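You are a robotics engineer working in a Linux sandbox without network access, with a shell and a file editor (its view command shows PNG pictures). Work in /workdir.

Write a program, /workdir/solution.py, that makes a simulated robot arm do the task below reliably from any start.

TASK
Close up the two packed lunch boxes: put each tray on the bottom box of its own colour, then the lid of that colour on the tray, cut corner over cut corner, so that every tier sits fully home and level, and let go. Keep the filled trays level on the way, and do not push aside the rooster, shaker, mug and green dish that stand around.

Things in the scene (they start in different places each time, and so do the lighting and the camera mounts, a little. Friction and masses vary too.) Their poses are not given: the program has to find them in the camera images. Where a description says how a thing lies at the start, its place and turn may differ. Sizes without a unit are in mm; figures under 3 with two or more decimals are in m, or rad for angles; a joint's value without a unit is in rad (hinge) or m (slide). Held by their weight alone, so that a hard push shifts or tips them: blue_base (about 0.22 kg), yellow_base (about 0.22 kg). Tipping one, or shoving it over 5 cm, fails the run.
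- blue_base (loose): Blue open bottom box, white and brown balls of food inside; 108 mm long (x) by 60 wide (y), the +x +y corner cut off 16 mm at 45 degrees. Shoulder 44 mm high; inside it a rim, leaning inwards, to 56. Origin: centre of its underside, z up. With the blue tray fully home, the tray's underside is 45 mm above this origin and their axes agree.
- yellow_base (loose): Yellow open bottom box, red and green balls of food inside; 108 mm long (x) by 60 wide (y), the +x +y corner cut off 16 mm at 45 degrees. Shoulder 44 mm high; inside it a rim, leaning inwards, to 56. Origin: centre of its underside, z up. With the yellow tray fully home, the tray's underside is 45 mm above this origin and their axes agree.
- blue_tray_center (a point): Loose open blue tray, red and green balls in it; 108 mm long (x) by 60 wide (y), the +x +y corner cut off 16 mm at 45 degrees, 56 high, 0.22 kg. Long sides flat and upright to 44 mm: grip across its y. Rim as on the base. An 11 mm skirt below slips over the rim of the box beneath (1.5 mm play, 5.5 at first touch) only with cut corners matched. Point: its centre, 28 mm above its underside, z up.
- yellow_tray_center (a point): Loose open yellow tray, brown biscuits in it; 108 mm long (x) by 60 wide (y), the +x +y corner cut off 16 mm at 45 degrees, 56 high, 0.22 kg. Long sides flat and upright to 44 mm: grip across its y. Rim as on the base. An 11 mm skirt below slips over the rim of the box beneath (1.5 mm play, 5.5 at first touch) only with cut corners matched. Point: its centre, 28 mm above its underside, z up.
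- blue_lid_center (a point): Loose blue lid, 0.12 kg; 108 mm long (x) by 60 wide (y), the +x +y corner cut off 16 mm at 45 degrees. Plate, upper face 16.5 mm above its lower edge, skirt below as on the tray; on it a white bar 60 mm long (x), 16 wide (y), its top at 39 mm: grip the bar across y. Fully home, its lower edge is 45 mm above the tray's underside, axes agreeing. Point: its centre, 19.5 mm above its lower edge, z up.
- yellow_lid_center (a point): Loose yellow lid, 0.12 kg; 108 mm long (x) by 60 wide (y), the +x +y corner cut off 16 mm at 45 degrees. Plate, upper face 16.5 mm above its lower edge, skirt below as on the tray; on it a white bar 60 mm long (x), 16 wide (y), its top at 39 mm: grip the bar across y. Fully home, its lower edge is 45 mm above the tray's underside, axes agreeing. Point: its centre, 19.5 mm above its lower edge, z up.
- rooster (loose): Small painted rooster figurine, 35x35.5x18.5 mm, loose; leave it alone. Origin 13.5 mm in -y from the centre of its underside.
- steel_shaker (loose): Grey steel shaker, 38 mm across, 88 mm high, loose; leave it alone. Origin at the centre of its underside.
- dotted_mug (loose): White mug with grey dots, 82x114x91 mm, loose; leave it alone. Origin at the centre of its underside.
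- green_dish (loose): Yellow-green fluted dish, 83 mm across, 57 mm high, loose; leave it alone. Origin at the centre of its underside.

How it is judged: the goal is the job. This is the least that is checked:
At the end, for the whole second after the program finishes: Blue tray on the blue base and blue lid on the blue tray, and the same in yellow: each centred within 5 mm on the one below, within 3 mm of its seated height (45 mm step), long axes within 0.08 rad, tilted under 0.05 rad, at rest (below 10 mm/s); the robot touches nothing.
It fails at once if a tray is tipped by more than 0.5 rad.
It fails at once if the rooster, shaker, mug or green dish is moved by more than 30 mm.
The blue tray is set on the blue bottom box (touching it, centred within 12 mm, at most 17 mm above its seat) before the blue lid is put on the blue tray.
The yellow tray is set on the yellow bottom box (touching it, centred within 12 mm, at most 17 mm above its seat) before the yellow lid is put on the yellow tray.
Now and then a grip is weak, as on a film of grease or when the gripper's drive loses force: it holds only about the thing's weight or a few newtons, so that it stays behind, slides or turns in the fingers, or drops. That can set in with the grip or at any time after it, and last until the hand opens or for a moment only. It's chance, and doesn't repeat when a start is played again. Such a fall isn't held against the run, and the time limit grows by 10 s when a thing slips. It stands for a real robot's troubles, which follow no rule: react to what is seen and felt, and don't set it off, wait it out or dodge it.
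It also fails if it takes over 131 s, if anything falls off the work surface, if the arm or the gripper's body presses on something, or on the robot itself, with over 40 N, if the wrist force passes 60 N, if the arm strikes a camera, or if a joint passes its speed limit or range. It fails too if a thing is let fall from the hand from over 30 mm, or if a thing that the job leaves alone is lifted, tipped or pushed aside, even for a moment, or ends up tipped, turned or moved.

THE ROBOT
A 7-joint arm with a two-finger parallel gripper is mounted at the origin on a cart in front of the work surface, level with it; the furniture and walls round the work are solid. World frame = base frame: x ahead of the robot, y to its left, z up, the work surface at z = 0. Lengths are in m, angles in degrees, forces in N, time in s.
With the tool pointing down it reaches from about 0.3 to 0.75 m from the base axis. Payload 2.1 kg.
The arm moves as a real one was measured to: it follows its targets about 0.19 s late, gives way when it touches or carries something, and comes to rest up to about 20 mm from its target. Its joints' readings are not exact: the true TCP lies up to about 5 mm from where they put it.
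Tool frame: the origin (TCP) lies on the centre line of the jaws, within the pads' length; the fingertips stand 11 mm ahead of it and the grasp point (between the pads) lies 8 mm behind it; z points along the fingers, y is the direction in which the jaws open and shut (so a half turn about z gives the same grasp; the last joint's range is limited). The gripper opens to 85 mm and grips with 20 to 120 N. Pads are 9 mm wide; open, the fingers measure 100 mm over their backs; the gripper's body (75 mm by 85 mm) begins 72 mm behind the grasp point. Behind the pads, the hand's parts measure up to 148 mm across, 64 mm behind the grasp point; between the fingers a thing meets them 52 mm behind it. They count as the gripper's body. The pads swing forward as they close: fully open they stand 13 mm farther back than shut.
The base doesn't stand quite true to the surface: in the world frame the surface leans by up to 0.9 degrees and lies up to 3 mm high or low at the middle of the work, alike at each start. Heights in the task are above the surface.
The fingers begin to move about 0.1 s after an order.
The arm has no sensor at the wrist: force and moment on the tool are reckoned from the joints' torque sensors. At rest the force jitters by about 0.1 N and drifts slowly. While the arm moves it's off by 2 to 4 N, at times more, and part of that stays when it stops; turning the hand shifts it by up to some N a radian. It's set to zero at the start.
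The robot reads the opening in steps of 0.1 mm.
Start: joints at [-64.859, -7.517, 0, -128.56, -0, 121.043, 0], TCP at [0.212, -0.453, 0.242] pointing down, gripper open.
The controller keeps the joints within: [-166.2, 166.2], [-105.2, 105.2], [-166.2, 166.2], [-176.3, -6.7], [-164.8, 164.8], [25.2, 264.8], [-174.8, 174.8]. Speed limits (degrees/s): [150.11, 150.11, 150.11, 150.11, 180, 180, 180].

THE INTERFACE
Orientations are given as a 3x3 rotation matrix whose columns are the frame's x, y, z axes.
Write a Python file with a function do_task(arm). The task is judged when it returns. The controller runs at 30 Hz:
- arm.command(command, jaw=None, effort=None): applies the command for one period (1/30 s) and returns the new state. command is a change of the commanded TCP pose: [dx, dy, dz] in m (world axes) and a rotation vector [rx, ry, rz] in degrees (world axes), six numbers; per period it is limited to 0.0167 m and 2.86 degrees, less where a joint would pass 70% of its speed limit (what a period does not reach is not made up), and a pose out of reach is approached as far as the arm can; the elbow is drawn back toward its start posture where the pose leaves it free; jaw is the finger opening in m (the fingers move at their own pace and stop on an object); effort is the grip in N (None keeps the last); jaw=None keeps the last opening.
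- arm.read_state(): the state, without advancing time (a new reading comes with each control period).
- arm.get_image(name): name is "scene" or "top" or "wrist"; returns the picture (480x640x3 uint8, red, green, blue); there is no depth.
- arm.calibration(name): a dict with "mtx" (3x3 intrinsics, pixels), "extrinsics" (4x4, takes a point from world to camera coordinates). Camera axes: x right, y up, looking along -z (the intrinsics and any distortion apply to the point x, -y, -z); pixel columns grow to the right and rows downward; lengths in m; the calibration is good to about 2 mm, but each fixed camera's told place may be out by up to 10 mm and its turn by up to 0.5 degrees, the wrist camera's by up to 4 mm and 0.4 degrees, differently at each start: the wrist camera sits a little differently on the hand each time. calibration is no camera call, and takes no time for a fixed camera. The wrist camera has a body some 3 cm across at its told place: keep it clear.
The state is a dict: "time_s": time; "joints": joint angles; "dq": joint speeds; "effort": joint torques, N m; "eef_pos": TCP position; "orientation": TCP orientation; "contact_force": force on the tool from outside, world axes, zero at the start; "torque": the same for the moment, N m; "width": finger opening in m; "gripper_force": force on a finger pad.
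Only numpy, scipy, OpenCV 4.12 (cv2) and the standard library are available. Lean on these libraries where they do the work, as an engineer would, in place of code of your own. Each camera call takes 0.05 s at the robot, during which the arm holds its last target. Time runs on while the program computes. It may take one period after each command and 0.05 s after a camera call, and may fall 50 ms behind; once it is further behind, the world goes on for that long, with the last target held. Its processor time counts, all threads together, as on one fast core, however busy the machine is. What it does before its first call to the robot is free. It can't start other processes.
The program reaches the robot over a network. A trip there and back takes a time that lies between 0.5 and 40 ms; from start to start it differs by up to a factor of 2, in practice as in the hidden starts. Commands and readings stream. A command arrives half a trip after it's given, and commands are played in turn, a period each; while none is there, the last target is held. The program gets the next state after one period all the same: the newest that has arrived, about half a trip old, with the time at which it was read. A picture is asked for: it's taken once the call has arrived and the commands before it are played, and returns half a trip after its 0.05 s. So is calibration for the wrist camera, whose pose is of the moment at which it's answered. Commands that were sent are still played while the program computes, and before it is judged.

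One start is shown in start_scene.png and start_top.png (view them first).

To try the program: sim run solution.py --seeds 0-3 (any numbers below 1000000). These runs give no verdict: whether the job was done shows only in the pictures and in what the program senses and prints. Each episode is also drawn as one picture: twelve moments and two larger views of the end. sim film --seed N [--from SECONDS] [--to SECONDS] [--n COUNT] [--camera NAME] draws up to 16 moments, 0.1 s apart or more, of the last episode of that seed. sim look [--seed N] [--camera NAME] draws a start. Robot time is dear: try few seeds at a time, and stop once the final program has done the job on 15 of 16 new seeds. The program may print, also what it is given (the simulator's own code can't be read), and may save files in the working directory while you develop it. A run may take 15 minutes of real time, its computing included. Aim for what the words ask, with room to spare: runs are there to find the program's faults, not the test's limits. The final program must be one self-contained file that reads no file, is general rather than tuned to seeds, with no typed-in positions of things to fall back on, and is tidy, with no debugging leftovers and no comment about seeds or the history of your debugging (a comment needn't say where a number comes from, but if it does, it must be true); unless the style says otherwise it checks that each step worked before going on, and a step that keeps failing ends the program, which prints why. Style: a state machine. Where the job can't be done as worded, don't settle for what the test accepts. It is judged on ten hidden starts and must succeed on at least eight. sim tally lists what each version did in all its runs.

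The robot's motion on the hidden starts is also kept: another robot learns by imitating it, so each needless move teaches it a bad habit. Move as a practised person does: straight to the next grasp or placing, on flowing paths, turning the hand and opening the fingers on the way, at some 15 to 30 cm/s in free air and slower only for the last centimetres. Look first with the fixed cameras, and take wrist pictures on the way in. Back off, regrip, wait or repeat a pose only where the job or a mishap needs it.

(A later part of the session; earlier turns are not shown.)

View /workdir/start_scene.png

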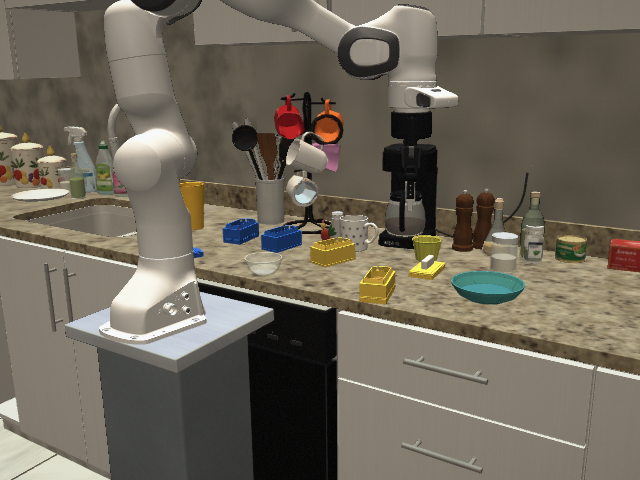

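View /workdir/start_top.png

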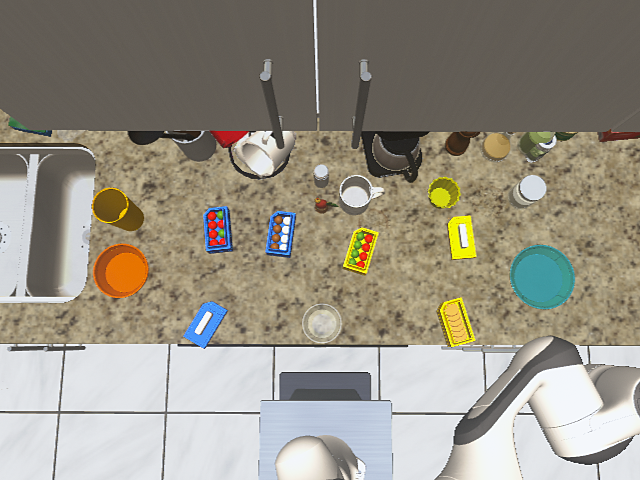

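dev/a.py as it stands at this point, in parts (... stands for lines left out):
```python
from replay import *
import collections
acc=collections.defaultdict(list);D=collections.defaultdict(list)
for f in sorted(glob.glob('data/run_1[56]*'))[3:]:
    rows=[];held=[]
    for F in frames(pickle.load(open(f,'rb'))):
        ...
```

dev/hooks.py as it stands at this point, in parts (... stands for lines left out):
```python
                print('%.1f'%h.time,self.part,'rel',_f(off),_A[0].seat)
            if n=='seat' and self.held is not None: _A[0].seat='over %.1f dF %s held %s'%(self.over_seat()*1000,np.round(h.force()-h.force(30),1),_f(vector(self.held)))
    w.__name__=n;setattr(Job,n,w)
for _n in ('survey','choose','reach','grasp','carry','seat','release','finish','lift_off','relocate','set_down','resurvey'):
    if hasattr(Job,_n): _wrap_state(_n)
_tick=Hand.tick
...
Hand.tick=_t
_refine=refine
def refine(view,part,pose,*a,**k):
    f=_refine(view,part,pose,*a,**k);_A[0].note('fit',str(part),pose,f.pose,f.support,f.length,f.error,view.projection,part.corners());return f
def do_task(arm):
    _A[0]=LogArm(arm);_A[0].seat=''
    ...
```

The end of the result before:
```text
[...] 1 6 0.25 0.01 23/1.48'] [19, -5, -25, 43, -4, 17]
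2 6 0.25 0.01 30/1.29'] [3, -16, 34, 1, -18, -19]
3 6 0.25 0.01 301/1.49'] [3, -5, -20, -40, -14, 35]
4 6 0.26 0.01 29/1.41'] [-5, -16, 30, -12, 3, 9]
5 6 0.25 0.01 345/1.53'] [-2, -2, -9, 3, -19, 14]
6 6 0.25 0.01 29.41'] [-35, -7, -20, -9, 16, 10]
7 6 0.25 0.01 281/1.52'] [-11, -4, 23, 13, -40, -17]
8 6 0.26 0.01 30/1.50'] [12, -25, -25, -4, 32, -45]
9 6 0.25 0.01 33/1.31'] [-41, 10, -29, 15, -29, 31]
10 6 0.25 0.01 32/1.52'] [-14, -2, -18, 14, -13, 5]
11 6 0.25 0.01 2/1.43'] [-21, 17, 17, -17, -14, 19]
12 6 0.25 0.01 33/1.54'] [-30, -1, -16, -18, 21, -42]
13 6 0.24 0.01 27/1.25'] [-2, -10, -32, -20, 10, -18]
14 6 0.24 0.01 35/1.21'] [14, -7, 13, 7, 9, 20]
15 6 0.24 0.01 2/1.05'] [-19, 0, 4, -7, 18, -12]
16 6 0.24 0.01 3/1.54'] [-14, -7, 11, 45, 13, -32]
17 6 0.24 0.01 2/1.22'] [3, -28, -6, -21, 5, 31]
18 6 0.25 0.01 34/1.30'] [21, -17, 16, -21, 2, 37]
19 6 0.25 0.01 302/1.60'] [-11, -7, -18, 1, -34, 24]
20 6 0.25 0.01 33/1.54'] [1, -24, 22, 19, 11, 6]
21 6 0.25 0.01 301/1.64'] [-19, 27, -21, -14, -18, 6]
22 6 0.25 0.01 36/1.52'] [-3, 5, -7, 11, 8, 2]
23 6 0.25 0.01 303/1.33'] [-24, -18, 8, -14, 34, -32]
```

```bash
cd /workdir; cat > dev/weak.py <<'E'
from util import *
import sys
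for f in sorted(glob.glob('data/run_*'),key=os.path.getmtime)[-int(sys.argv[1]):]:
    L=pickle.load(open(f,'rb'));st=None;rows=[];zmax=0
    for e in L:
        if e[0]=='note' and e[1]=='state': st=e[2]
        if e[0]=='cmd':
            s=e[4]
            if s['eef_pos'][0]>.48: zmax=max(zmax,s['eef_pos'][2])
            if st in('carry','seat') and s['gripper_force']<42: rows.append('%.2f:%.0fN/%.1f/z%.0f'%(s['time_s'],s['gripper_force'],s['width']*1000,s['eef_pos'][2]*1000))
    print(f[9:],'zmax %.3f'%zmax,' '.join(rows))
E
python3 dev/weak.py 9; cat > dev/a.py <<'E'
from util import *
d=pickle.load(open(sorted(glob.glob('data/p0_*'))[0],'rb'))
K=d['scene'][1]['mtx'];E=d['scene'][1]['extrinsics'];im=d['scene'][0].copy()
for z in np.arange(.5,.68,.02):
    p=(E@[.2117,-.451,z,1])[:3]*[1,-1,-1];u=K@p/p[2];cv2.circle(im,(int(u[0]),int(u[1])),1,(255,0,0),-1);cv2.putText(im,'%.2f'%z,(int(u[0])+30,int(u[1])+3),0,.3,(255,255,0))
tile([im[:130,320:500]],1,'a.png',6)
E
python3 dev/a.py
```

View /workdir/pics/a.png

```text
15740_1657.pkl zmax 0.166 
15973_1757.pkl zmax 0.177 
15984_1756.pkl zmax 0.181 
16109_1871.pkl zmax 0.182 
16112_1874.pkl zmax 0.179 2.90:40N/58.7/z31 2.93:31N/58.9/z32 2.97:28N/59.1/z33 3.00:25N/59.1/z36 3.03:23N/59.1/z39 3.07:20N/59.1/z43 3.10:17N/58.9/z47 3.13:13N/58.9/z52 3.17:26N/56.5/z57 3.20:11N/48.9/z62
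16114_1868.pkl zmax 0.141 
16115_1867.pkl zmax 0.173 13.21:28N/14.8/z122 13.24:27N/14.8/z121 25.52:38N/14.4/z31 25.55:31N/14.6/z33 25.58:30N/14.6/z36 25.62:29N/14.8/z40 25.65:29N/14.8/z45 25.68:28N/14.8/z51 25.72:28N/14.8/z57 25.75:28N/14.8/z64 25.78:28N/14.8/z72 25.82:28N/14.8/z79 25.85:28N/14.8/z87 25.88:28N/14.8/z95 25.92:28N/14.8/z103 25.95:28N/14.8/z111 26.06:28N/14.8/z138 26.09:28N/14.8/z145 26.12:28N/14.8/z153 26.16:28N/14.8/z159 26.19:28N/14.8/z164 26.23:28N/14.8/z169 26.26:28N/14.8/z171 26.38:28N/14.8/z172 26.41:28N/14.8/z170 26.44:28N/14.8/z169 26.48:28N/14.8/z167 26.51:28N/14.8/z166 26.54:28N/14.8/z165 26.57:28N/14.8/z165 26.61:28N/14.8/z165 26.64:28N/14.8/z165 26.68:28N/14.8/z165 26.71:28N/14.8/z166 26.74:28N/14.8/z167 26.77:28N/14.8/z167 26.81:28N/14.8/z166 26.84:28N/14.8/z165 26.95:28N/14.8/z161 26.98:28N/14.8/z159 27.02:28N/14.8/z158 27.05:28N/14.8/z156 27.08:28N/14.8/z155 27.12:28N/14.8/z153 27.15:28N/14.8/z151 27.18:28N/14.8/z148 27.22:28N/14.8/z146 27.25:28N/14.8/z144 27.28:28N/14.8/z141 27.32:28N/14.8/z139 27.35:28N/14.8/z137 27.38:28N/14.8/z135 27.42:28N/14.8/z133 27.45:28N/14.8/z130 27.48:28N/14.8/z128 27.52:28N/14.8/z127 27.55:28N/14.8/z125 27.58:28N/14.8/z123 27.62:28N/14.8/z122 27.65:28N/14.8/z120 27.68:30N/14.8/z119 27.72:29N/14.9/z119 27.75:27N/14.9/z119 27.78:27N/14.9/z119 27.82:26N/14.9/z119 27.85:26N/14.9/z119 27.88:26N/14.9/z119 27.92:26N/14.9/z119 27.95:26N/14.9/z119
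16179_1918.pkl zmax 0.178 
16181_1921.pkl zmax 0.181
```

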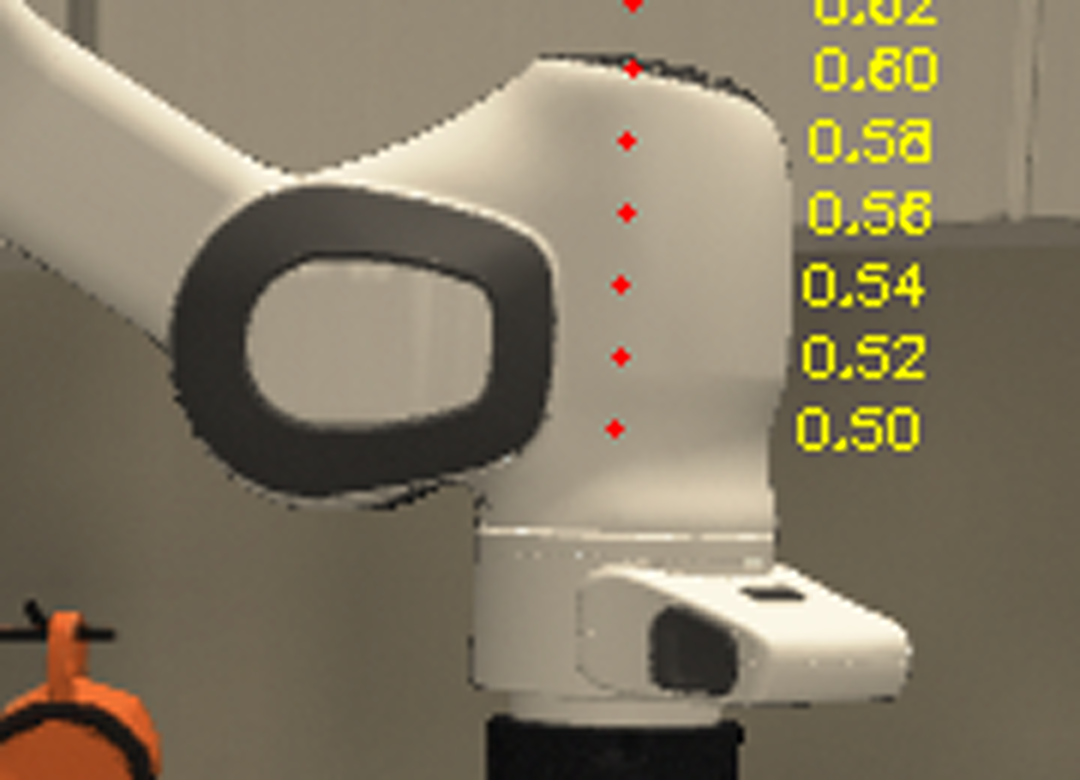

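```bash
cd /workdir; cp solution.py dev/v1.py; cat > solution.py <<'E'
"""Close two lunch boxes: tray on base and lid on tray, in blue and in yellow.

The top camera finds the six parts and the clutter. On the way in to each grasp and each
placing the wrist camera fits the parts' edges, so the carried part is steered onto the one
below by what one camera sees of both. The hand follows a sum of smooth, overlapping strokes,
and a PI loop takes out the arm's friction. `Job` is the state machine.

Poses are 4x4 matrices with z up; a pose vector is x, y, z, yaw, pitch, roll. The hand frame is
the tool frame turned half round its x axis, so a hand that points down has no pitch or roll.
Units: m, rad, s, N, kg.
"""
import copy
import itertools
from dataclasses import dataclass
from typing import Optional

import cv2
import numpy as np
from scipy.linalg import block_diag
from scipy.optimize import least_squares
from scipy.spatial.transform import Rotation

# Parts and scene
HALF_LENGTH, HALF_WIDTH, CUT = 0.054, 0.030, 0.016
SHOULDER, RIM_TOP, RIM_INSET = 0.044, 0.056, 0.0085
PLATE_TOP, BAR_TOP, BAR_WIDTH = 0.0165, 0.039, 0.016
STEP = 0.045                # from one tier's underside to the next one's
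COLOURS = ("blue", "yellow")
CLUTTER_HEIGHT = 0.092      # the mug is the tallest thing that stands among the parts
WORK_CENTRE, WORK_HALF_SIZE = np.array([0.47, 0.0]), np.array([0.23, 0.47])     # the area that is searched
CEILING = 0.2               # TCP height up to which the wrist passes under the wall cupboards

# Robot
PERIOD = 1 / 30
MAX_SHIFT, MAX_TURN = 0.0165, np.radians(2.8)       # per period
FINGERTIP, FINGER_THICKNESS, FULLY_OPEN = 0.011, 0.008, 0.085
GRIP_FORCE = 50.0
FLIP = np.diag([1.0, -1.0, -1.0, 1.0])

# The arm answers a command after a dead time, then as a mass on a damped spring. Its terms are
# given over its stiffness: along its reach, across it and upwards, then for turns about the
# vertical, the crosswise axis and the reach.
DELAY = 0.118
DAMPING = np.diag([0.18, 0.11, 0.135, 0.145, 0.18, 0.15])
DAMPING[0, 2], DAMPING[2, 0], DAMPING[3, 1], DAMPING[4, 0] = -0.04, -0.02, -0.044, 0.125
INERTIA = np.diag([0.0075, 0.0094, 0.015, 0.003, 0.003, 0.003])
INERTIA[2, 0], INERTIA[4, 0], INERTIA[4, 2] = -0.003, -0.006, -0.014
FRICTION = np.array([0, 0, 0.002, 0, 0, 0])
SAG = 0.016                 # per kg carried
GAIN_P, GAIN_I = 0.35, 3.0

# Vision
SHUTTER = 0.05
PICTURE_SIZE = (640, 480)
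SAMPLE_STEP = 0.003         # between the points at which an edge is looked for
ALL_TURNS = np.radians(np.arange(-90, 90, 7.5))

# Motion and checks
SPEED, TURN_RATE = 0.27, np.radians(72)             # at the peak of a stroke
CLEARANCE = 0.015
GATE = RIM_TOP - STEP + 0.009                       # height over the seat at which the slow part begins
SEAT_FORCE, JAM_FORCE, BUMP_FORCE = 5.0, 11.0, 15.0
MAX_MISHAPS = 6             # per part
TIME_LIMIT = 125.0


# ------------------------------------------------------------------ geometry

def matrix(x=0.0, y=0.0, z=0.0, yaw=0.0, pitch=0.0, roll=0.0):
    pose = np.eye(4)
    pose[:3, :3] = Rotation.from_euler("ZYX", [yaw, pitch, roll]).as_matrix()
    pose[:3, 3] = x, y, z
    return pose


def vector(pose):
    return np.r_[pose[:3, 3], Rotation.from_matrix(pose[:3, :3]).as_euler("ZYX")]


def levelled(pose):
    return matrix(*vector(pose)[:4])


def tilt(pose):
    return np.arccos(np.clip(pose[2, 2], -1, 1))


def wrap(angle):
    return (angle + np.pi) % (2 * np.pi) - np.pi


def turn_2d(angle):
    return np.array([[np.cos(angle), -np.sin(angle)], [np.sin(angle), np.cos(angle)]])


def apply(pose, points):
    return points @ pose[:3, :3].T + pose[:3, 3]


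def patch(half_x, half_y, z, step):
    """A level rectangle of points about the origin."""
    xs, ys = (np.linspace(-half, half, round(2 * half / step) + 1) for half in (half_x, half_y))
    return np.stack(np.meshgrid(xs, ys, [z]), axis=-1).reshape(-1, 3)


def outline(z, inset=0.0):
    """The five corners of a part's cross-section, anticlockwise."""
    a, b, c = HALF_LENGTH - inset, HALF_WIDTH - inset, CUT - (2 - np.sqrt(2)) * inset
    return np.array([[-a, -b, z], [a, -b, z], [a, b - c, z], [a - c, b, z], [-a, b, z]])


@dataclass(eq=False)
class Part:
    colour: str
    kind: str                           # "base", "tray" or "lid"
    pose: np.ndarray                    # of the centre of its underside
    below: Optional["Part"] = None      # what it is seated on
    seen_close: bool = False            # whether the pose comes from the wrist camera
    mishaps: int = 0

    def __str__(self):
        return f"{self.colour} {self.kind}"

    @property
    def height(self):
        return BAR_TOP if self.kind == "lid" else RIM_TOP

    @property
    def mass(self):
        return 0.12 if self.kind == "lid" else 0.22

    @property
    def grip_width(self):
        return BAR_WIDTH if self.kind == "lid" else 2 * HALF_WIDTH

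    @property
    def grip_height(self):
        """The TCP's height over the underside in a good grip."""
        return FINGERTIP + (PLATE_TOP + 0.005 if self.kind == "lid" else 0.011)

    def stack(self):
        """This part and the tiers under it."""
        return [self] + (self.below.stack() if self.below else [])

    def corners(self):
        """Corners of the coloured body, with the tiers under it. The first five bound its top face."""
        foot = outline(-STEP * (len(self.stack()) - 1))
        if self.kind == "lid":
            return np.vstack([outline(PLATE_TOP), foot])
        return np.vstack([outline(SHOULDER), foot, outline(RIM_TOP, RIM_INSET)])

    def top_points(self):
        """World points that cover the part, at the height of its top."""
        return apply(self.pose, patch(HALF_LENGTH, HALF_WIDTH, self.height, 0.006))


# -------------------------------------------------------------------- vision

def tint(rgb, colour):
    """How much of `colour` white-balanced pixels hold: as an amount, and as a score from 0 to 1."""
    r, g, b = rgb[..., 0], rgb[..., 1], rgb[..., 2]
    if colour == "blue":
        level, excess, low, high = b, b - np.maximum(r, g), 0.35, 0.5
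    else:
        level = np.minimum(r, g)
        excess, low, high = level - b, 0.14, 0.30
    return excess, np.clip((excess / (level + 0.08) - low) / (high - low), 0, 1)


class View:
    """A picture with its camera. Colours are read relative to the counter's."""

    def __init__(self, image, mtx, camera_pose):
        self.image = image
        self.eye = camera_pose[:3, 3]
        self.projection = mtx @ (FLIP @ np.linalg.inv(camera_pose))[:3]
        self.clear = np.full(image.shape[:2], 255, np.uint8)
        pixels = self.project(patch(*WORK_HALF_SIZE * [0.6, 1], 0.0, 0.009) + [*WORK_CENTRE, 0])[None]
        counter = self.read(image, pixels)[self.read(self.clear, pixels) == 255]
        counter = counter if len(counter) > 50 else image[::16, ::16].reshape(-1, 3)
        counter = counter[counter.max(axis=1) > 30].astype(np.float32)
        level = counter.mean(axis=1, keepdims=True)
        self.balance = 1 / (np.median(counter / level, axis=0) * np.median(level))

    @staticmethod
    def read(image, pixels):
        return cv2.remap(image, pixels.astype(np.float32), None, cv2.INTER_LINEAR)

    def project(self, points):
        h = points @ self.projection[:, :3].T + self.projection[:, 3]
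        return h[..., :2] / np.maximum(h[..., 2:], 0.02)

    def hull(self, points):
        return cv2.convexHull(self.project(points).astype(np.int32))

    def sample(self, pixels):
        """Balanced colours at a 2-D array of pixels, and whether each is in clear view."""
        return self.read(self.image, pixels) * self.balance, self.read(self.clear, pixels) == 255

    def hide(self, points, margin=1):
        """Ignore what lies behind the convex hull of these points."""
        hull = self.hull(points)
        cv2.fillConvexPoly(self.clear, hull, 0)
        cv2.polylines(self.clear, [hull], True, 0, 2 * margin)

    def blind_to(self, parts):
        """The same view without these parts' silhouettes, lest they be taken for another's."""
        view = copy.copy(self)
        hulls = [self.hull(apply(part.pose, part.corners())) for part in parts]
        view.clear = cv2.polylines(self.clear.copy(), hulls, True, 0, 7)
        return view

    def onto_plane(self, points, z):
        """Where the lines of sight through points meet a level plane."""
        rays = points - self.eye
        return (self.eye + rays * ((z - self.eye[2]) / rays[:, 2:]))[:, :2]

    def plan(self, corner, shape, cell, z):
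        """The picture laid on a level plane: columns along x and rows along y from `corner`."""
        to_world = np.array([[cell, 0, corner[0]], [0, cell, corner[1]], [0, 0, z], [0, 0, 1]])
        rgb, clear = (cv2.warpPerspective(layer, self.projection @ to_world, tuple(map(int, shape)),
                                          flags=cv2.INTER_LINEAR | cv2.WARP_INVERSE_MAP)
                      for layer in (self.image, self.clear))
        return rgb * self.balance, clear == 255


def search(view, part, pose, reach, turns=(0.0,), count=1, cell=0.002):
    """Poses at which the part's silhouette best matches its colour, best first.

    They differ from `pose` by a level shift of at most `reach` and by one of `turns`.
    """
    centre, z = pose[:2, 3], pose[2, 3] + part.height / 2
    poses = [matrix(*centre, yaw=turn) @ matrix(*-centre) @ pose for turn in turns]
    shapes = [(view.onto_plane(apply(p, part.corners()), z) - centre) / cell for p in poses]
    band = round(0.005 / cell)
    radius = int(np.abs(shapes).max()) + band + 1
    half = (np.ones(2) * reach / cell).astype(int)
    rgb, clear = view.plan(centre - (half + radius) * cell, 2 * (half + radius) + 1, cell, z)
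    evidence = ((2 * tint(rgb, part.colour)[1] - 1) * clear).astype(np.float32)
    brush = cv2.getStructuringElement(cv2.MORPH_ELLIPSE, (2 * band + 1,) * 2)
    scores = []
    for shape in shapes:
        body = np.zeros((2 * radius + 1,) * 2, np.float32)
        cv2.fillConvexPoly(body, cv2.convexHull(np.rint(shape + radius).astype(np.int32)), 1)
        template = 2 * body - cv2.erode(body, brush) - cv2.dilate(body, brush)
        scores.append(cv2.matchTemplate(evidence, template / np.abs(template).sum(), cv2.TM_CCORR))
    best, which = np.max(scores, axis=0), np.argmax(scores, axis=0)
    found = []
    for _ in range(count):
        _, score, _, (i, j) = cv2.minMaxLoc(best)
        if score < 0.12:
            break
        found.append(matrix(*(np.array([i, j]) - half) * cell) @ poses[which[j, i]])
        cv2.circle(best, (i, j), int(0.045 / cell), -1, -1)
    return found


@dataclass
class Fit:
    pose: np.ndarray
    support: float      # share of the silhouette in view that lies on an edge of the part's colour
    length: float       # how much of the silhouette does so

    @property
    def good(self):
        return self.support > 0.7 and self.length > 0.04

    def merit(self):
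        return self.length * self.support ** 2


def edge_samples(view, part, pose, blur):
    """Points on the part's silhouette and on the creases round its top face.

    Returns them in the part's frame, with their outward normals in the picture and a crease flag.
    """
    corners = part.corners()
    pixels = view.project(apply(pose, corners))
    hull = cv2.convexHull(pixels.astype(np.float32), returnPoints=False).ravel()
    edges = [(a, b, False) for a, b in zip(hull, np.roll(hull, -1))]
    contour = pixels[hull].astype(np.float32)
    eye = apply(np.linalg.inv(pose), view.eye)
    for a, b in zip(range(5), (1, 2, 3, 4, 0)):
        faces_camera = np.cross(corners[b] - corners[a], [0, 0, 1]) @ (eye - corners[a]) > 0
        if faces_camera and cv2.pointPolygonTest(contour, tuple((pixels[a] + pixels[b]) / 2), True) > 5:
            edges.append((a, b, True))
    points, normals, creases = [np.empty((0, 3))], [np.empty((0, 2))], [np.empty(0, bool)]
    for a, b, crease in edges:
        side = pixels[b] - pixels[a]
        span, margin = np.linalg.norm(side), 2 * blur - 2       # corners are blurred, so keep off them
        count = int(min(np.linalg.norm(corners[b] - corners[a]) / SAMPLE_STEP, span - 2 * margin))
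        if count > 0:
            normal = np.array([side[1], -side[0]]) / span
            normal *= np.sign(normal @ (pixels[a] - pixels[:5].mean(axis=0)))
            shares = np.linspace(margin, span - margin, count)[:, None] / span
            points.append(corners[a] + shares * (corners[b] - corners[a]))
            normals.append(np.tile(normal, (count, 1)))
            creases.append(np.full(count, crease))
    return np.vstack(points), np.vstack(normals), np.concatenate(creases)


def find_edges(view, colour, pixels, normals, creases, reach, blur):
    """Look along each normal for the edge: a drop of colour, or of brightness at a crease.

    Returns its offset in pixels, whether one was found, and whether one could show there at all:
    it cannot where the view is blocked or the same colour lies behind.
    """
    steps = np.arange(-reach - blur, reach + blur + 1)
    rgb, clear = view.sample(pixels[:, None] + steps[:, None] * normals[:, None])
    score, brightness = tint(rgb, colour)[1], rgb.sum(axis=2)
    inner, outer = np.s_[:, :-2 * blur], np.s_[:, 2 * blur:]
    shade = (brightness[inner] - brightness[outer]) / (brightness[inner] + 0.1)
    drop = np.where(creases[:, None], 2.5 * shade * score[inner] * score[outer], score[inner] - score[outer])
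    drop = drop * (clear[inner] & clear[outer])
    nearness = 1 - 0.2 * np.abs(steps[blur:-blur]) / reach
    peak = np.argmax(cv2.blur(drop, (2 * blur - 1, 1)) * nearness, axis=1)
    rows = np.arange(len(pixels))
    light = rgb[rows[:, None], peak[:, None] + np.arange(2 * blur + 1)] ** 2.2      # blur mixes linear light
    signal = np.where(creases[:, None], light.sum(axis=2), tint(light, colour)[0])
    inside = np.clip((signal - signal[:, -1:]) / np.maximum(signal[:, :1] - signal[:, -1:], 1e-4), 0, 1)
    sides = [reach, reach + 2 * blur]
    visible = clear[:, sides].all(axis=1) & (score[:, sides].min(axis=1) < 0.5)
    return steps[peak] + inside.sum(axis=1) - 0.5, drop[rows, peak] > 0.5, visible


def doubt(level, up, lean_deg, turn_deg):
    """How far a pose may be out: along the part's axes, then about them."""
    return np.r_[level, level, up, np.radians([lean_deg, lean_deg, turn_deg])]


def refine(view, part, pose, spread, reaches=(10, 5, 4), blur=3):
    """Fit the part's edges to the picture, starting from `pose`, which may be out by `spread`."""
    def moved(scaled):
        change = np.eye(4)
        change[:3, 3] = scaled[:3] * spread[:3]
        change[:3, :3] = cv2.Rodrigues(scaled[3:] * spread[3:])[0]
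        return pose @ change

    def gaps(scaled):
        return ((view.project(apply(moved(scaled), points)) - goals) * normals).sum(axis=1) / slack

    def misfit(scaled):
        gap = gaps(scaled)[found]
        return np.r_[0.7 * gap / np.sqrt(1 + np.abs(gap)), scaled]

    estimate = np.zeros(6)
    for reach in reaches:
        points, normals, creases = edge_samples(view, part, moved(estimate), blur)
        if not len(points):
            return Fit(pose, 0.0, 0.0)
        pixels = view.project(apply(moved(estimate), points))
        offset, found, visible = find_edges(view, part.colour, pixels, normals, creases, reach, blur)
        goals = pixels + offset[:, None] * normals
        slack = np.where(points[:, 2] < -0.001, 2.5, 1.0)       # lower tiers have a little play
        estimate = least_squares(misfit, estimate, method="lm", ftol=1e-3, xtol=1e-3).x
    hits = (found & (np.abs(gaps(estimate)) < 2))[visible & ~creases]
    return Fit(moved(estimate), hits.sum() / max(len(hits), 1), SAMPLE_STEP * hits.sum())


def kind_of(view, colour, pose):
    """Tell base, tray and lid apart by the food in them or the bar on top. None if it is none."""
    r, g, b = view.sample(view.project(apply(pose, patch(0.038, 0.016, 0.025, 0.0025)))[None])[0][0].T
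    if np.mean(r > 2.6 * g) > 0.15:                             # red balls
        return "tray" if colour == "blue" else "base"
    if np.mean((r > 1.18 * g) & (r < 2.6 * g)) > 0.08:          # brown food
        return "base" if colour == "blue" else "tray"
    return "lid" if np.mean(np.minimum(r, b) > 0.95) > 0.1 else None


def right_way_round(view, part, pose):
    """The pose or its half turn: whichever has the cut where the top face lacks its corner."""
    inward = np.array([(a, b) for a in range(1, 12) for b in range(1, 13 - a)]) / 1000
    corner = np.c_[[HALF_LENGTH, HALF_WIDTH] - inward, np.full(len(inward), part.corners()[0, 2])]
    poses = pose, pose @ matrix(yaw=np.pi)
    rgb, _ = view.sample(np.array([view.project(apply(p, corner)) for p in poses]))
    return poses[np.argmin(tint(rgb, part.colour)[0].mean(axis=1))]


def find_parts(view):
    """The parts that a picture from the top camera shows on the counter, by colour and kind."""
    found, spread = [], doubt(0.02, 0.03, 0.1, 15)
    for colour in COLOURS:
        probe = Part(colour, "tray", matrix(*WORK_CENTRE))
        for pose in search(view, probe, probe.pose, WORK_HALF_SIZE, ALL_TURNS, count=5, cell=0.0025):
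            part = Part(colour, kind_of(view, colour, pose), pose)
            if part.kind is None:
                continue
            pose = right_way_round(view, part, refine(view, part, pose, spread, (4, 3), blur=2).pose)
            fit = refine(view, part, pose, spread, (3, 2), blur=2)
            part.pose = matrix(*view.onto_plane(fit.pose[None, :3, 3], 0.0)[0], yaw=vector(fit.pose)[3])
            if fit.good:
                found.append((fit.merit(), part))
    return {(part.colour, part.kind): part for _, part in sorted(found, key=lambda entry: entry[0])}


def find_clutter(view, parts):
    """Points over whatever else stands on the counter: it is paler or more colourful than the stone."""
    cell, corner = 0.003, WORK_CENTRE - WORK_HALF_SIZE
    for part in parts:
        view.hide(apply(part.pose, part.corners()), margin=3)
    rgb, clear = view.plan(corner, 2 * WORK_HALF_SIZE / cell, cell, 0.0)
    smooth = cv2.blur(rgb, (3, 3))
    odd = clear & ((np.ptp(smooth, axis=2) > 0.3 * smooth.max(axis=2) + 0.05) | (smooth[..., 2] > 1.42))
    _, blobs = cv2.connectedComponents(odd.astype(np.uint8))
    odd &= ~np.isin(blobs, blobs[:, :12])       # the floor in front of the counter
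    spots = corner + np.argwhere(odd.T[::2, ::2]) * 2 * cell
    on_counter = np.c_[spots, np.zeros(len(spots))]
    spots = np.vstack([view.onto_plane(on_counter, z) for z in (CLUTTER_HEIGHT / 3, CLUTTER_HEIGHT)])
    spots = np.unique(np.round(spots / 0.01), axis=0) * 0.01
    return np.c_[spots, np.full(len(spots), CLUTTER_HEIGHT)]


def find_fallen(view, part, near):
    """Fit a part that lies somewhere round the point `near`, maybe on or against another. Or None."""
    fits, spread = [], doubt(0.02, 0.03, 15, 10)
    for height in (0.0, STEP, 2 * STEP):
        for pose in search(view, part, matrix(*near + [0, 0, height]), 0.11, ALL_TURNS, count=3, cell=0.0025):
            pose = right_way_round(view, part, refine(view, part, pose, spread, (24, 12, 6)).pose)
            fit = refine(view, part, pose, spread)
            if fit.good and fit.length > 0.12 and kind_of(view, part.colour, fit.pose) == part.kind:
                fits.append(fit)
        if any(fit.support > 0.95 and fit.length > 0.25 for fit in fits):
            break
    return max(fits, key=Fit.merit, default=None)


# -------------------------------------------------------------------- motion

_PHASE = np.linspace(0, 1, 301)
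_PACE = 0.5 - 0.5 * np.cos(np.pi * np.minimum(1, 3 * np.minimum(_PHASE, 1 - _PHASE)))
_PROGRESS = np.cumsum(_PACE) / _PACE.sum()
PEAK = 1.5      # a stroke's top speed over its mean
UP = np.array([0, 0, 1, 0, 0, 0])


def ease(phase):
    """A stroke's progress: it speeds up, cruises and slows down for a third of its time each."""
    return np.interp(phase, _PHASE, _PROGRESS)


def duration_of(change):
    distance, turn = np.linalg.norm(change[:3]), np.linalg.norm(change[3:])
    return max(0.4, 2.05 * np.cbrt(distance), np.sqrt(1.2 * turn), PEAK * distance / SPEED, PEAK * turn / TURN_RATE)


def sideways(change):
    """How far a change of pose vector, its height aside, moves the ends of a part."""
    return np.linalg.norm(change[..., :2], axis=-1) + HALF_LENGTH * np.linalg.norm(change[..., 3:], axis=-1)


class Hand:
    """Makes the hand follow a path that is a sum of smooth strokes, and takes wrist pictures."""

    def __init__(self, arm):
        self.arm = arm
        self.history = []       # time, pose vector, force
        self.note(arm.read_state())
        calibration = arm.calibration("wrist")
        self.mtx = calibration["mtx"]
        self.mount = np.linalg.inv(self.pose) @ np.linalg.inv(calibration["extrinsics"])
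        self.origin, self.sent = self.at.copy(), self.at.copy()
        self.strokes = []       # start, duration, change of pose vector
        self.trim = np.zeros(6)
        self.jaw, self.load = FULLY_OPEN, 0.0

    def note(self, state):
        tool = np.eye(4)
        tool[:3, :3], tool[:3, 3] = state["orientation"], state["eef_pos"]
        self.time, self.width, self.squeeze = state["time_s"], state["width"], state["gripper_force"]
        self.pose = tool @ FLIP
        self.at = vector(self.pose)
        if self.history:
            last_yaw = self.history[-1][1][3]
            self.at[3] = last_yaw + wrap(self.at[3] - last_yaw)
        self.history = self.history[-29:] + [(self.time, self.at, state["contact_force"])]

    def force(self, readings=3):
        return np.median([force for _, _, force in self.history[-readings:]], axis=0)

    @property
    def goal(self):
        return self.origin + sum(change for _, _, change in self.strokes)

    @property
    def time_left(self):
        return max((start + duration - self.time for start, duration, _ in self.strokes), default=0.0)

    @property
    def to_go(self):
        return sideways(self.goal - self.at)

    def path(self, times):
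        times = np.asarray(times)[..., None]
        return sum((ease((times - start) / duration) * change for start, duration, change in self.strokes),
                   self.origin + 0 * times)

    def lined_up(self, tolerance):
        """Whether the hand is on its path, and that is about to be right over the goal."""
        now, soon = self.path([self.time, self.time + 0.4])
        return sideways(now - self.at) < tolerance and sideways(self.goal - soon) < 0.001

    def stroke(self, change, duration=None, wait=0.0):
        self.strokes.append((self.time + DELAY + wait, duration or duration_of(change), change))

    def steer(self, pose, duration=None):
        """Bend the path so that it ends at `pose`."""
        change = vector(pose) - self.goal
        change[3] = wrap(change[3])
        self.stroke(change, duration)

    def brake(self, duration=0.25):
        """Replace the path by the last third of a stroke that has its present speed."""
        now = self.time + DELAY
        before, here = self.path([now - 0.01, now])
        change = (here - before) / 0.01 * 3 * duration / PEAK
        self.origin, self.strokes = here - ease(2 / 3) * change, [(now - 2 * duration, 3 * duration, change)]

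    def stay(self):
        """End the path where the hand is."""
        self.origin, self.strokes = self.at.copy(), []

    def travel(self, pose, obstacles, footprint, hang, leave, enter):
        """Go to `pose` on one arc: up, across and down, overlapping as far as is safe.

        What moves reaches `footprint` to the sides of the TCP and `hang` below it. The TCP gets up
        to `leave` as it sets off across, and stays above `enter` until it is over the goal.
        Returns the time at which it will have risen.
        """
        start = self.goal
        across = (vector(pose) - start) * (1 - UP)
        duration, phase = duration_of(across), np.linspace(0, 1, 40)
        way = ease(phase)[:, None] * across
        track, gone, ahead = start + way, sideways(way), sideways(across - way)
        offset = (obstacles[:, :2] - track[:, None, :2]) @ [1, 1j] * np.exp(-1j * track[:, 3:4])
        under = (np.abs(offset.real) < footprint[0]) & (np.abs(offset.imag) < footprint[1])
        floor = np.max([np.where(under, obstacles[:, 2] + hang + CLEARANCE, 0.0).max(axis=1),
                        leave * (gone < 0.05), enter * (ahead < 0.05)], axis=0)
        floor = np.minimum(floor, CEILING) * (np.minimum(gone, ahead) > 0.003)
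        cruise = max(floor.max(), enter, pose[2, 3]) + 0.002

        def heights(after):
            return self.path(self.time + DELAY + after)[..., 2]

        rise, descent = (cruise - start[2]) * UP, (pose[2, 3] - cruise) * UP
        rise_time = duration_of(rise) if cruise > start[2] else 0.0
        self.stroke(rise, rise_time or duration)
        waits = np.arange(0, duration + 2, 0.02)[:, None]
        set_off = waits[np.argmax((heights(waits + phase * duration) >= floor).all(axis=1)), 0]
        self.stroke(across, duration, set_off)
        moments = set_off + phase * duration
        lowered = heights(moments) + descent[2] * ease((moments - waits) / duration_of(descent))
        safe = (lowered >= floor).all(axis=1) & (waits[:, 0] >= 0.8 * rise_time)
        self.stroke(descent, wait=waits[np.argmax(safe), 0])
        return self.time + DELAY + rise_time

    def tick(self, lead=0.0):
        """One control period: lead the path by the arm's lag, and correct by what the joints read."""
        now, ahead = self.time, self.time + DELAY + lead
        due, before, middle, after = self.path([now, ahead - 2 * PERIOD, ahead, ahead + 2 * PERIOD])
        speed, acceleration = (after - before) / (4 * PERIOD), (after - 2 * middle + before) / (2 * PERIOD) ** 2
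        bearing = np.arctan2(middle[1], middle[0])
        axes = block_diag(turn_2d(bearing), np.eye(2), turn_2d(middle[3] - bearing))
        drive = axes @ (DAMPING @ (speed @ axes) + INERTIA @ (acceleration @ axes))
        drive += FRICTION * np.tanh(speed / 0.01) + SAG * self.load * UP
        limit = np.repeat([0.01, 0.05], 3)
        error = np.clip(due - self.at, -limit, limit)
        self.trim = np.clip(self.trim + GAIN_I * PERIOD * error, -3 * limit, 3 * limit)
        step = middle + drive + GAIN_P * error + self.trim - self.sent
        step[:3] /= max(1, np.linalg.norm(step[:3]) / MAX_SHIFT)
        step[3:] /= max(1, np.linalg.norm(step[3:]) / MAX_TURN)
        old, new = Rotation.from_euler("ZYX", [self.sent[3:], self.sent[3:] + step[3:]])
        self.sent += step
        command = np.r_[step[:3], (new * old.inv()).as_rotvec(degrees=True)]
        self.note(self.arm.command(command, jaw=self.jaw, effort=GRIP_FORCE))
        self.origin = self.origin + sum(c for start, duration, c in self.strokes if start + duration < now)
        self.strokes = [(start, duration, c) for start, duration, c in self.strokes if start + duration >= now]

    def frames(self, part):
        """Whether the wrist camera now has the whole part in its picture."""
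        points = apply(FLIP @ np.linalg.inv(self.pose @ self.mount) @ part.pose, part.corners()) @ self.mtx.T
        return np.all((points[:, :2] > 0) & (points[:, :2] < points[:, 2:] * PICTURE_SIZE))

    def look(self):
        """A wrist picture with the gripper masked, and the hand's pose when it was taken."""
        for lead in (PERIOD / 2, PERIOD):       # the target stands still while the picture is taken
            self.tick(lead)
        image = self.arm.get_image("wrist")
        self.note(self.arm.read_state())
        times, vectors, _ = zip(*self.history)
        pose = matrix(*(np.interp(self.time - SHUTTER, times, column) for column in np.transpose(vectors)))
        view = View(image, self.mtx, pose @ self.mount)
        half = self.width / 2
        finger = (-0.012, 0.012), (half - 0.004, half + 0.014), (-FINGERTIP, 0.07)
        linkage = (-0.012, 0.03), (half, 0.074), (0.042, 0.07)
        for box, side in itertools.product((finger, linkage), (-1, 1)):
            view.hide(apply(pose, np.array(list(itertools.product(*box))) * [1, side, 1]))
        return view, pose


# ------------------------------------------------------------- state machine

class Mishap(Exception):
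    """A step went wrong; `state` deals with it."""

    def __init__(self, state, what):
        super().__init__(what)
        self.state = state


class GiveUp(Exception):
    """The job cannot go on."""


class Job:
    """Each state is a method that returns the next state, or raises a Mishap that names it.

        survey > choose > reach > enter > grasp > carry > seat > release > choose ... > finish

        slid at lift-off, or unclear in the hand    set_down > regrip > enter
        slid on the way                             carry, planned anew
        jammed on the rim                           lift_off > carry
        not home when let go                        regrip > enter
        dropped, missed or not where expected       relocate (> resurvey > relocate) > reach
    """

    def __init__(self, arm):
        self.arm, self.hand = arm, Hand(arm)
        self.aside = matrix(*self.hand.at[:2], CEILING, self.hand.at[3])    # out of the top camera's way
        self.parts, self.clutter, self.queue = {}, None, []
        self.survey_shift = None            # the top camera's offset from the wrist camera
        self.resurveyed = False
        self.part = self.target = None      # what is being moved, and what it goes on
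        self.grip, self.opening = None, FULLY_OPEN      # the planned hand pose on the part, and jaw width
        self.held = None                    # the part's pose in the hand, while it is held
        self.held_seen = False              # whether a picture has confirmed that pose
        self.jaw_centre = 0.0               # where the wrist camera sees the jaws meet, along the hand's y
        self.leave = 0.0                    # TCP height at which the hand is free to move across

    def run(self):
        state = self.survey
        try:
            while state is not None:
                try:
                    state = state()
                except Mishap as mishap:
                    print(f"{self.hand.time:.1f} s: the {self.part} {mishap}")
                    self.hand.brake()
                    self.part.mishaps += 1
                    if self.part.mishaps > MAX_MISHAPS:
                        raise GiveUp(f"too many mishaps with the {self.part}") from mishap
                    state = mishap.state
        except GiveUp as reason:
            print(f"Stopped, job not done: {reason}.")

    # Moving

    def follow(self, until, timeout=6.0):
        """Move on until the condition holds, minding the grip and the force. False on a timeout."""
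        hand, end = self.hand, self.hand.time + timeout
        while not until():
            if hand.time > TIME_LIMIT:
                raise GiveUp("time is up")
            if hand.time > end:
                return False
            hand.tick()
            if self.held is not None and hand.width < 0.6 * self.part.grip_width:
                self.let_go()
                raise Mishap(self.relocate, "slipped out of the fingers")
            if np.linalg.norm(hand.force() - hand.force(30)) > BUMP_FORCE:
                hand.stay()
                raise Mishap(self.relocate if self.held is None else self.lift_off, "was not free to move to")
        return True

    def press(self, pose):
        """Lower the held part to `pose` until it bears on something there, or jams short of it."""
        hand = self.hand
        free, trim = hand.force(10)[2], hand.trim[2]
        hand.steer(matrix(z=-0.003) @ pose, 0.8)
        self.follow(lambda: hand.time_left <= 0
                    or hand.force()[2] - free > (SEAT_FORCE if hand.at[2] < pose[2, 3] + 0.004 else JAM_FORCE))
        hand.stay()
        hand.trim[2] = max(trim, hand.trim[2])

    def let_go(self):
        self.part.pose, self.held = self.hand.pose @ self.held, None
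        self.hand.jaw, self.hand.load = self.opening, 0.0

    def obstacles(self):
        return np.vstack([self.clutter] + [p.top_points() for p in self.parts.values() if p is not self.part])

    def travel_empty(self, pose, enter):
        self.hand.travel(pose, self.obstacles(), (0.03, 0.07), FINGERTIP, self.leave, enter)

    def travel_laden(self, pose, enter):
        footprint = HALF_LENGTH + 0.02 + abs(self.held[0, 3]), 0.06
        return self.hand.travel(pose, self.obstacles(), footprint, -self.held[2, 3], self.leave, enter)

    # Planning

    def route_length(self, order):
        """The hand's way through an order of moves, with the climbs over the other stack."""
        here, length, tiers = self.hand.at[:2], 0.0, dict.fromkeys(COLOURS, 0)
        for part in order:
            other = COLOURS[1 - COLOURS.index(part.colour)]
            source, goal = part.pose[:2, 3], self.parts[part.colour, "base"].pose[:2, 3]
            passed = np.linspace(source, goal, 20) - self.parts[other, "base"].pose[:2, 3]
            length += np.linalg.norm(source - here) + np.linalg.norm(goal - source)
            length += 2 * STEP * tiers[other] * (np.linalg.norm(passed, axis=1).min() < 2 * HALF_LENGTH)
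            here = goal
            tiers[part.colour] += 1
        return length

    def plan_grip(self):
        """Grip in the middle with the camera on the robot's side, unless a finger has no room there."""
        part = self.part
        yaws = np.array([vector(part.pose)[3], vector(self.target.pose)[3]])
        half_turn = min((0.0, np.pi), key=lambda turn: np.abs(wrap(yaws + turn)).max())
        middle = matrix(z=part.grip_height, yaw=half_turn)
        x, y, z = apply(np.linalg.inv(part.pose @ middle), self.obstacles()).T
        beside = (z > -FINGERTIP) & (np.abs(y) > HALF_WIDTH)

        def crowding(option):
            along, opening = option
            return np.sum(beside & (np.abs(x - along) < 0.009) & (np.abs(y) < opening / 2 + FINGER_THICKNESS + 0.003))

        openings = min(FULLY_OPEN, part.grip_width + 0.03), part.grip_width + 0.012
        along, self.opening = min(itertools.product((0, -0.012, 0.012, -0.024), openings), key=crowding)
        self.grip = middle @ matrix(along, -self.jaw_centre)

    def grasp_pose(self, height=0.0):
        """The hand's pose for gripping the part, or this much short of it."""
        pose = self.part.pose
        return (pose if tilt(pose) > 0.04 else levelled(pose)) @ matrix(z=height) @ self.grip

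    def seat_pose(self, height=0.0):
        """The hand's pose that holds the part level at this height over its seat."""
        return levelled(self.target.pose) @ matrix(z=STEP + height) @ np.linalg.inv(self.held)

    def over_seat(self):
        return self.hand.at[2] - self.seat_pose()[2, 3]

    # Seeing

    def top_view(self):
        calibration = self.arm.calibration("top")
        return View(self.arm.get_image("top"), calibration["mtx"], np.linalg.inv(calibration["extrinsics"]))

    def lookalikes(self, part):
        """The other standing parts of the same colour."""
        return [p for p in self.parts.values()
                if p.colour == part.colour and p not in part.stack() and p is not self.part]

    def track(self, view, part):
        """Update a standing part's pose from a wrist picture. Returns the fit."""
        view = view.blind_to(self.lookalikes(part))
        up = 0.0005 if part.below else 0.003 if part.seen_close else 0.005
        spread = doubt(0.01, up, 3 if part.mishaps and not part.below else 0.5, 4)
        fit = refine(view, part, part.pose, spread) if part.seen_close else None
        if fit is None or not fit.good:
            starts = search(view, part, part.pose, 0.035) or [part.pose]
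            fit = refine(view, part, starts[0], spread)
        if fit.good:
            if self.survey_shift is None:
                self.survey_shift = matrix(*fit.pose[:2, 3] - part.pose[:2, 3])
                self.clutter = apply(self.survey_shift, self.clutter)
                for other in self.parts.values():
                    other.pose = self.survey_shift @ other.pose
            part.pose, part.seen_close = fit.pose, True
        return fit

    def track_held(self, view, hand_pose):
        """Update the part's pose in the hand from a wrist picture, and mask it there. False if unclear."""
        part, own = self.part, view.blind_to(self.lookalikes(self.part))
        x, y, z, yaw, pitch, _ = vector(self.held)
        expected = hand_pose @ matrix(x, y, z, np.pi * round(yaw / np.pi), pitch)       # the pads square it up
        spread = np.r_[0.003, 0.003, 0.003, np.radians([0.2, 1, 0.3])]
        fit = refine(own, part, expected, spread, (4, 3) if self.held_seen else (16, 6, 3))
        for drop, turn in itertools.product((0, 0.015), (0, -0.2, 0.2)):       # it may have slid or swung
            if fit.support > 0.88 and fit.length > 0.08:
                break
            self.hand.tick()
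            start = expected @ matrix(z=-drop, pitch=turn)
            fit = max(fit, refine(own, part, start, spread * [4, 1, 4, 1, 10, 1], (24, 8, 3)), key=Fit.merit)
        if fit.good:
            self.held, self.held_seen = np.linalg.inv(hand_pose) @ fit.pose, True
            self.jaw_centre = self.held[1, 3]
        view.hide(apply(hand_pose @ self.held, part.corners()), margin=3)
        return fit.good

    def is_home(self, view, pose):
        """Whether the picture shows the part seated and level on its target. It is sought near `pose`."""
        part = self.part
        part.below = self.target
        fit = refine(view, part, pose, doubt(0.005, 0.005, 2, 2))
        off = vector(np.linalg.inv(levelled(self.target.pose)) @ fit.pose) - STEP * UP
        home = (fit.good and np.hypot(*off[:2]) < 0.012 and abs(off[2]) < 0.005
                and abs(off[3]) < 0.08 and tilt(fit.pose) < 0.05)
        if home:
            part.pose = fit.pose
        else:
            part.below = None
        return home

    # States

    def survey(self):
        """Find everything with the top camera and settle the order of the four moves."""
        for _ in range(3):
            view = self.top_view()
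            self.parts = find_parts(view)
            if len(self.parts) == 6:
                break
        else:
            raise GiveUp("the top camera shows only these parts: " + ", ".join(map(str, self.parts.values())))
        self.clutter = find_clutter(view, self.parts.values())
        orders = ([self.parts[colour, "lid" if colour in colours[:i] else "tray"] for i, colour in enumerate(colours)]
                  for colours in sorted(set(itertools.permutations(2 * COLOURS))))
        self.queue = min(orders, key=self.route_length)
        self.hand.tick()
        return self.choose

    def choose(self):
        if not self.queue:
            return self.finish
        self.part = self.queue.pop(0)
        self.target = self.parts[self.part.colour, "base" if self.part.kind == "tray" else "tray"]
        return self.reach

    def reach(self):
        """Bring the open fingers to just over the part, correcting from two pictures on the way in."""
        hand, part = self.hand, self.part
        self.plan_grip()
        gate = part.top_points()[:, 2].max() + FINGERTIP + 0.008 - self.grasp_pose()[2, 3]
        self.travel_empty(self.grasp_pose(gate), self.grasp_pose(gate + 0.012)[2, 3])
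        self.follow(lambda: hand.at[2] > self.leave or hand.to_go < 0.02)
        hand.jaw, seen = self.opening, False
        for cue in (lambda: hand.to_go < 0.06 or hand.to_go < 0.2 and hand.frames(part), lambda: hand.to_go < 0.025):
            self.follow(cue)
            if self.track(hand.look()[0], part).good:
                seen = True
                hand.steer(self.grasp_pose(gate))
        if not seen:
            raise Mishap(self.relocate, "is not where it was seen")
        room = (self.opening - part.grip_width) / 2
        if not self.follow(lambda: hand.lined_up(0.45 * room) and hand.at[2] < hand.goal[2] + 0.05, 3.0):
            raise Mishap(self.relocate, "could not be reached")
        return self.enter

    def enter(self):
        """Lower the fingers round the part."""
        hand = self.hand
        hand.steer(self.grasp_pose(), 0.8)
        if not self.follow(lambda: abs(hand.at[2] - hand.goal[2]) < 0.006 and hand.to_go < 0.007, 2.5):
            raise Mishap(self.relocate, "could not be reached")
        return self.grasp

    def grasp(self):
        hand, part = self.hand, self.part
        hand.jaw, end = 0.0, hand.time + 0.7
        while hand.squeeze < GRIP_FORCE / 2 and hand.time < end:
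            hand.tick()
        if abs(hand.width - part.grip_width) > 0.005:
            hand.jaw = self.opening
            raise Mishap(self.relocate, f"was missed: the fingers stand {1000 * hand.width:.0f} mm apart")
        self.held, self.held_seen = np.linalg.inv(hand.pose) @ part.pose, False
        self.held[1, 3] = self.jaw_centre
        hand.load, self.leave = part.mass, hand.at[2] + 0.02
        return self.carry

    def carry(self):
        """Take the part to just over its seat, watching both it and the seat on the way."""
        hand, part = self.hand, self.part
        risen = self.travel_laden(self.seat_pose(GATE), self.seat_pose(GATE + 0.028)[2, 3])
        hang, width, looked = -self.held[2, 3], hand.width, -np.inf
        marks = [np.inf, 0.15, 0.012]       # distances to go at which a picture is due
        seat_seen = False

        def due():
            return hand.time > risen - 0.35 and hand.to_go < marks[0]

        def suspect():
            return (hand.squeeze < 0.75 * GRIP_FORCE or abs(hand.width - width) > 0.003) and hand.time > looked + 0.15

        while marks:
            if not self.follow(lambda: due() or suspect()):
                raise Mishap(self.set_down, "could not be brought over its seat")
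            was_due = due()
            view, pose = hand.look()
            in_hand = self.track_held(view, pose)
            width, looked = hand.width, hand.time
            slide = -self.held[2, 3] - hang
            if slide > 0.008:
                low = (pose @ self.held)[2, 3] < part.pose[2, 3] + 0.02
                raise Mishap(self.set_down if low else self.carry, f"slid {1000 * slide:.0f} mm in the fingers")
            if was_due:
                marks = [mark for mark in marks[1:] if mark < hand.to_go or mark == marks[-1]]
            if hand.to_go < 0.15:
                fit = self.track(view, self.target)
                seat_seen |= fit.good and (fit.length > 0.2 or hand.to_go < 0.03)
            hand.steer(self.seat_pose(GATE))
        if not in_hand:
            raise Mishap(self.set_down, "lies unclear in the hand")
        if not seat_seen:
            raise Mishap(self.lift_off, "has no seat in view")
        return self.seat

    def seat(self):
        """Lower the skirt over the rim until the part is borne."""
        hand = self.hand
        self.follow(lambda: hand.lined_up(0.0035) and self.over_seat() < GATE + 0.02, 1.5)
        self.press(self.seat_pose())
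        if self.over_seat() > 0.007:        # it has jammed, or it is home but has slid in the fingers
            self.track_held(*hand.look())
        if self.over_seat() > 0.007:
            raise Mishap(self.lift_off, f"stuck {1000 * self.over_seat():.0f} mm over its seat")
        return self.release

    def release(self):
        """Let go, and see that the part sits home and level."""
        hand, part, shut = self.hand, self.part, self.hand.width
        self.let_go()
        self.leave = part.pose[2, 3] + part.height + FINGERTIP + 0.008
        self.follow(lambda: hand.width > shut + 0.003, 1.0)
        if not self.is_home(hand.look()[0], part.pose):
            raise Mishap(self.regrip, "is not home")
        return self.choose

    def finish(self):
        hand = self.hand
        hand.stroke(max(0.0, self.leave + 0.015 - hand.goal[2]) * UP)
        self.follow(lambda: hand.time_left <= 0)
        print(f"Both lunch boxes are closed after {hand.time:.1f} s.")

    def lift_off(self):
        """Raise the part clear of what it met, for another try at the seat."""
        self.leave = self.hand.goal[2] + 0.02
        return self.carry

    def set_down(self):
        """Put the part back where it was picked up."""
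        hand = self.hand
        spot = self.part.pose @ np.linalg.inv(self.held)
        if np.linalg.norm(spot[:3, 3] - hand.goal[:3]) > 0.06:
            self.leave = 0.0
            self.travel_laden(matrix(z=0.025) @ spot, spot[2, 3] + 0.04)
            self.follow(lambda: hand.time_left < 0.3)
        self.press(spot)
        self.let_go()
        return self.regrip

    def regrip(self):
        """Take a new grip on a part that stands between the open fingers."""
        hand, part = self.hand, self.part
        self.follow(lambda: hand.width > self.opening - 0.004, 1.0)
        fit = refine(hand.look()[0].blind_to(self.lookalikes(part)), part, part.pose, doubt(0.01, 0.01, 6, 4), (20, 8, 4))
        if not fit.good:
            raise Mishap(self.relocate, "does not show between the fingers")
        part.pose = fit.pose
        return self.enter

    def relocate(self):
        """Look for the part round where it was last known: first from here, then from right above."""
        hand, part = self.hand, self.part
        hand.jaw = FULLY_OPEN
        near = np.r_[part.pose[:2, 3], self.parts[part.colour, "base"].pose[2, 3]]
        hand.steer(matrix(*hand.goal[:2], np.clip(hand.goal[2] + 0.03, 0.13, CEILING), hand.goal[3]))
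        for lookout in (None, matrix(*near[:2], CEILING - 0.01, vector(self.target.pose)[3] / 2)):
            if lookout is not None:
                self.leave = 0.0
                self.travel_empty(lookout, 0.0)
            self.follow(lambda: hand.time_left < 0.2 and hand.width > FULLY_OPEN - 0.004)
            view, _ = hand.look()
            self.leave = 0.0
            if self.is_home(view, levelled(self.target.pose) @ matrix(z=STEP)):
                self.leave = part.pose[2, 3] + part.height + FINGERTIP + 0.008
                return self.choose
            fit = find_fallen(view.blind_to(self.lookalikes(part)), part, near)
            hand.tick()
            if fit is not None and tilt(fit.pose) < 0.6:
                part.pose, part.seen_close, self.resurveyed = fit.pose, True, False
                return self.reach
        return self.resurvey

    def resurvey(self):
        """Move out of the top camera's way and look for the part with that."""
        hand, part = self.hand, self.part
        if not self.resurveyed:
            self.resurveyed = True
            self.travel_empty(self.aside, 0.0)
            self.follow(lambda: hand.time_left <= 0)
            found = find_parts(self.top_view()).get((part.colour, part.kind))
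            hand.tick()
            if found is not None:
                part.pose = found.pose if self.survey_shift is None else self.survey_shift @ found.pose
                part.seen_close = False
                return self.reach
        raise GiveUp(f"the {part} is nowhere to be seen the right way up")


def do_task(arm):
    Job(arm).run()
E
sed -i "s/'set_down','resurvey'/'set_down','resurvey','enter','regrip'/; s/f.length,f.error/f.length,0/" dev/hooks.py
sed -i 's/ft.error/0/' dev/a.py
python3 dev/ttop.py | cut -c1-16,85-
cat > dev/a.py <<'E'
from replay import *
# kind_of and track replay on logged wrist pictures
import collections
bad=0;n_=0;sups=collections.defaultdict(list)
for f in sorted(glob.glob('data/run_1[56]*'))[3:]:
    for F in frames(pickle.load(open(f,'rb'))):
        if not F['fits']: continue
        v=mview(F);n,_,pose,sup,ln,err,P,cs=F['fits'][-1]
        if F['state'] in('reach','release'):
            k=S.kind_of(v,n.split()[0],pose);n_+=1
            if k!=n.split()[1]: print(f,F['t'],F['state'],n,k)
        if F['state']=='release':
            sups['rel'].append(S.refine(v,mk(n,pose,cs),pose,S.doubt(.005,.005,2,2)).support)
        if F['state']=='reach':
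            t=time.time();p=mk(n,pose,cs);ft=S.find_fallen(v,p,pose[:3,3]+[.03,.04,0]);dt=time.time()-t
            if ft is None: print('nofind',f,F['t'],n,ln)
            else:
                d=S.vector(np.linalg.inv(pose)@ft.pose)
                if np.abs(d[:3]).max()>.003 or np.abs(d[3:]).max()>.04: print('off',f,F['t'],n,d,ln)
                sups['t'].append(dt)
        if F['state']=='carry' and n!=F['part'] and sup>.5:
            hs=[x for x in F['fits'] if x[0]==F['part']];h=max(hs,key=lambda x:x[3]*x[4]);v.hide(S.apply(h[2],h[7]),3)
            sups['tgt'].append(S.refine(v,mk(n,pose,cs),pose,S.doubt(.01,.003,.5,4)).support)
for k in sups: print(k,np.round(np.sort(sups[k]),2)[[0,1,2,3,4,5,-2,-1]])
print(n_)
E
python3 dev/a.py
```

```text
off data/run_15973_1757.pkl 21.475 blue lid [ 0.      0.0001  0.0005 -0.0004 -0.0022 -0.0492] 0.28800000000000003
off data/run_15984_1756.pkl 21.9833 blue lid [ 0.0002 -0.0033 -0.0064  0.016  -0.0374 -0.0717] 0.294
off data/run_16109_1871.pkl 1.2833 yellow tray [-0.0021 -0.0001  0.0034 -0.0097  0.0071 -0.0241] 0.234
off data/run_16114_1868.pkl 16.1667 blue lid [-0.     -0.0007 -0.001   0.0011 -0.0042 -0.1034] 0.273
off data/run_16115_1867.pkl 8.0083 blue lid [ 0.0009 -0.0026 -0.005   0.0212 -0.058  -0.067 ] 0.297
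off data/run_16181_1921.pkl 17.3333 blue lid [-0.0009  0.0051  0.0135  0.0575 -0.1462  0.3093] 0.261
t [0.07 0.08 0.08 0.08 0.08 0.08 0.4  0.43]
tgt [0.35 0.82 0.85 0.85 0.86 0.86 1.   1.  ]
rel [0.67 0.93 0.94 0.96 0.97 0.97 1.   1.  ]
96
Traceback (most recent call last):
  File "/workdir/dev/ttop.py", line 21, in <module>
    print(s,len(P),'%.2f %.2f'%(t1-t,time.time()-t1),len(cl),[cm(v2,p) for p in P.values()],[round(np.degrees(S.vector(p.pose)[3])) for p in P.values()])
                                                              ~~^^^^^^
  File "/workdir/dev/ttop.py", line 14, in cm
    pose=S.refine(view,part,part.pose,S.spread_of(0.02, 0.02, 0.03, 0.1, 15),(3,2),2).pose
                                      ^^^^^^^^^^^
AttributeError: module 'solution' has no attribute 'spread_of'
```

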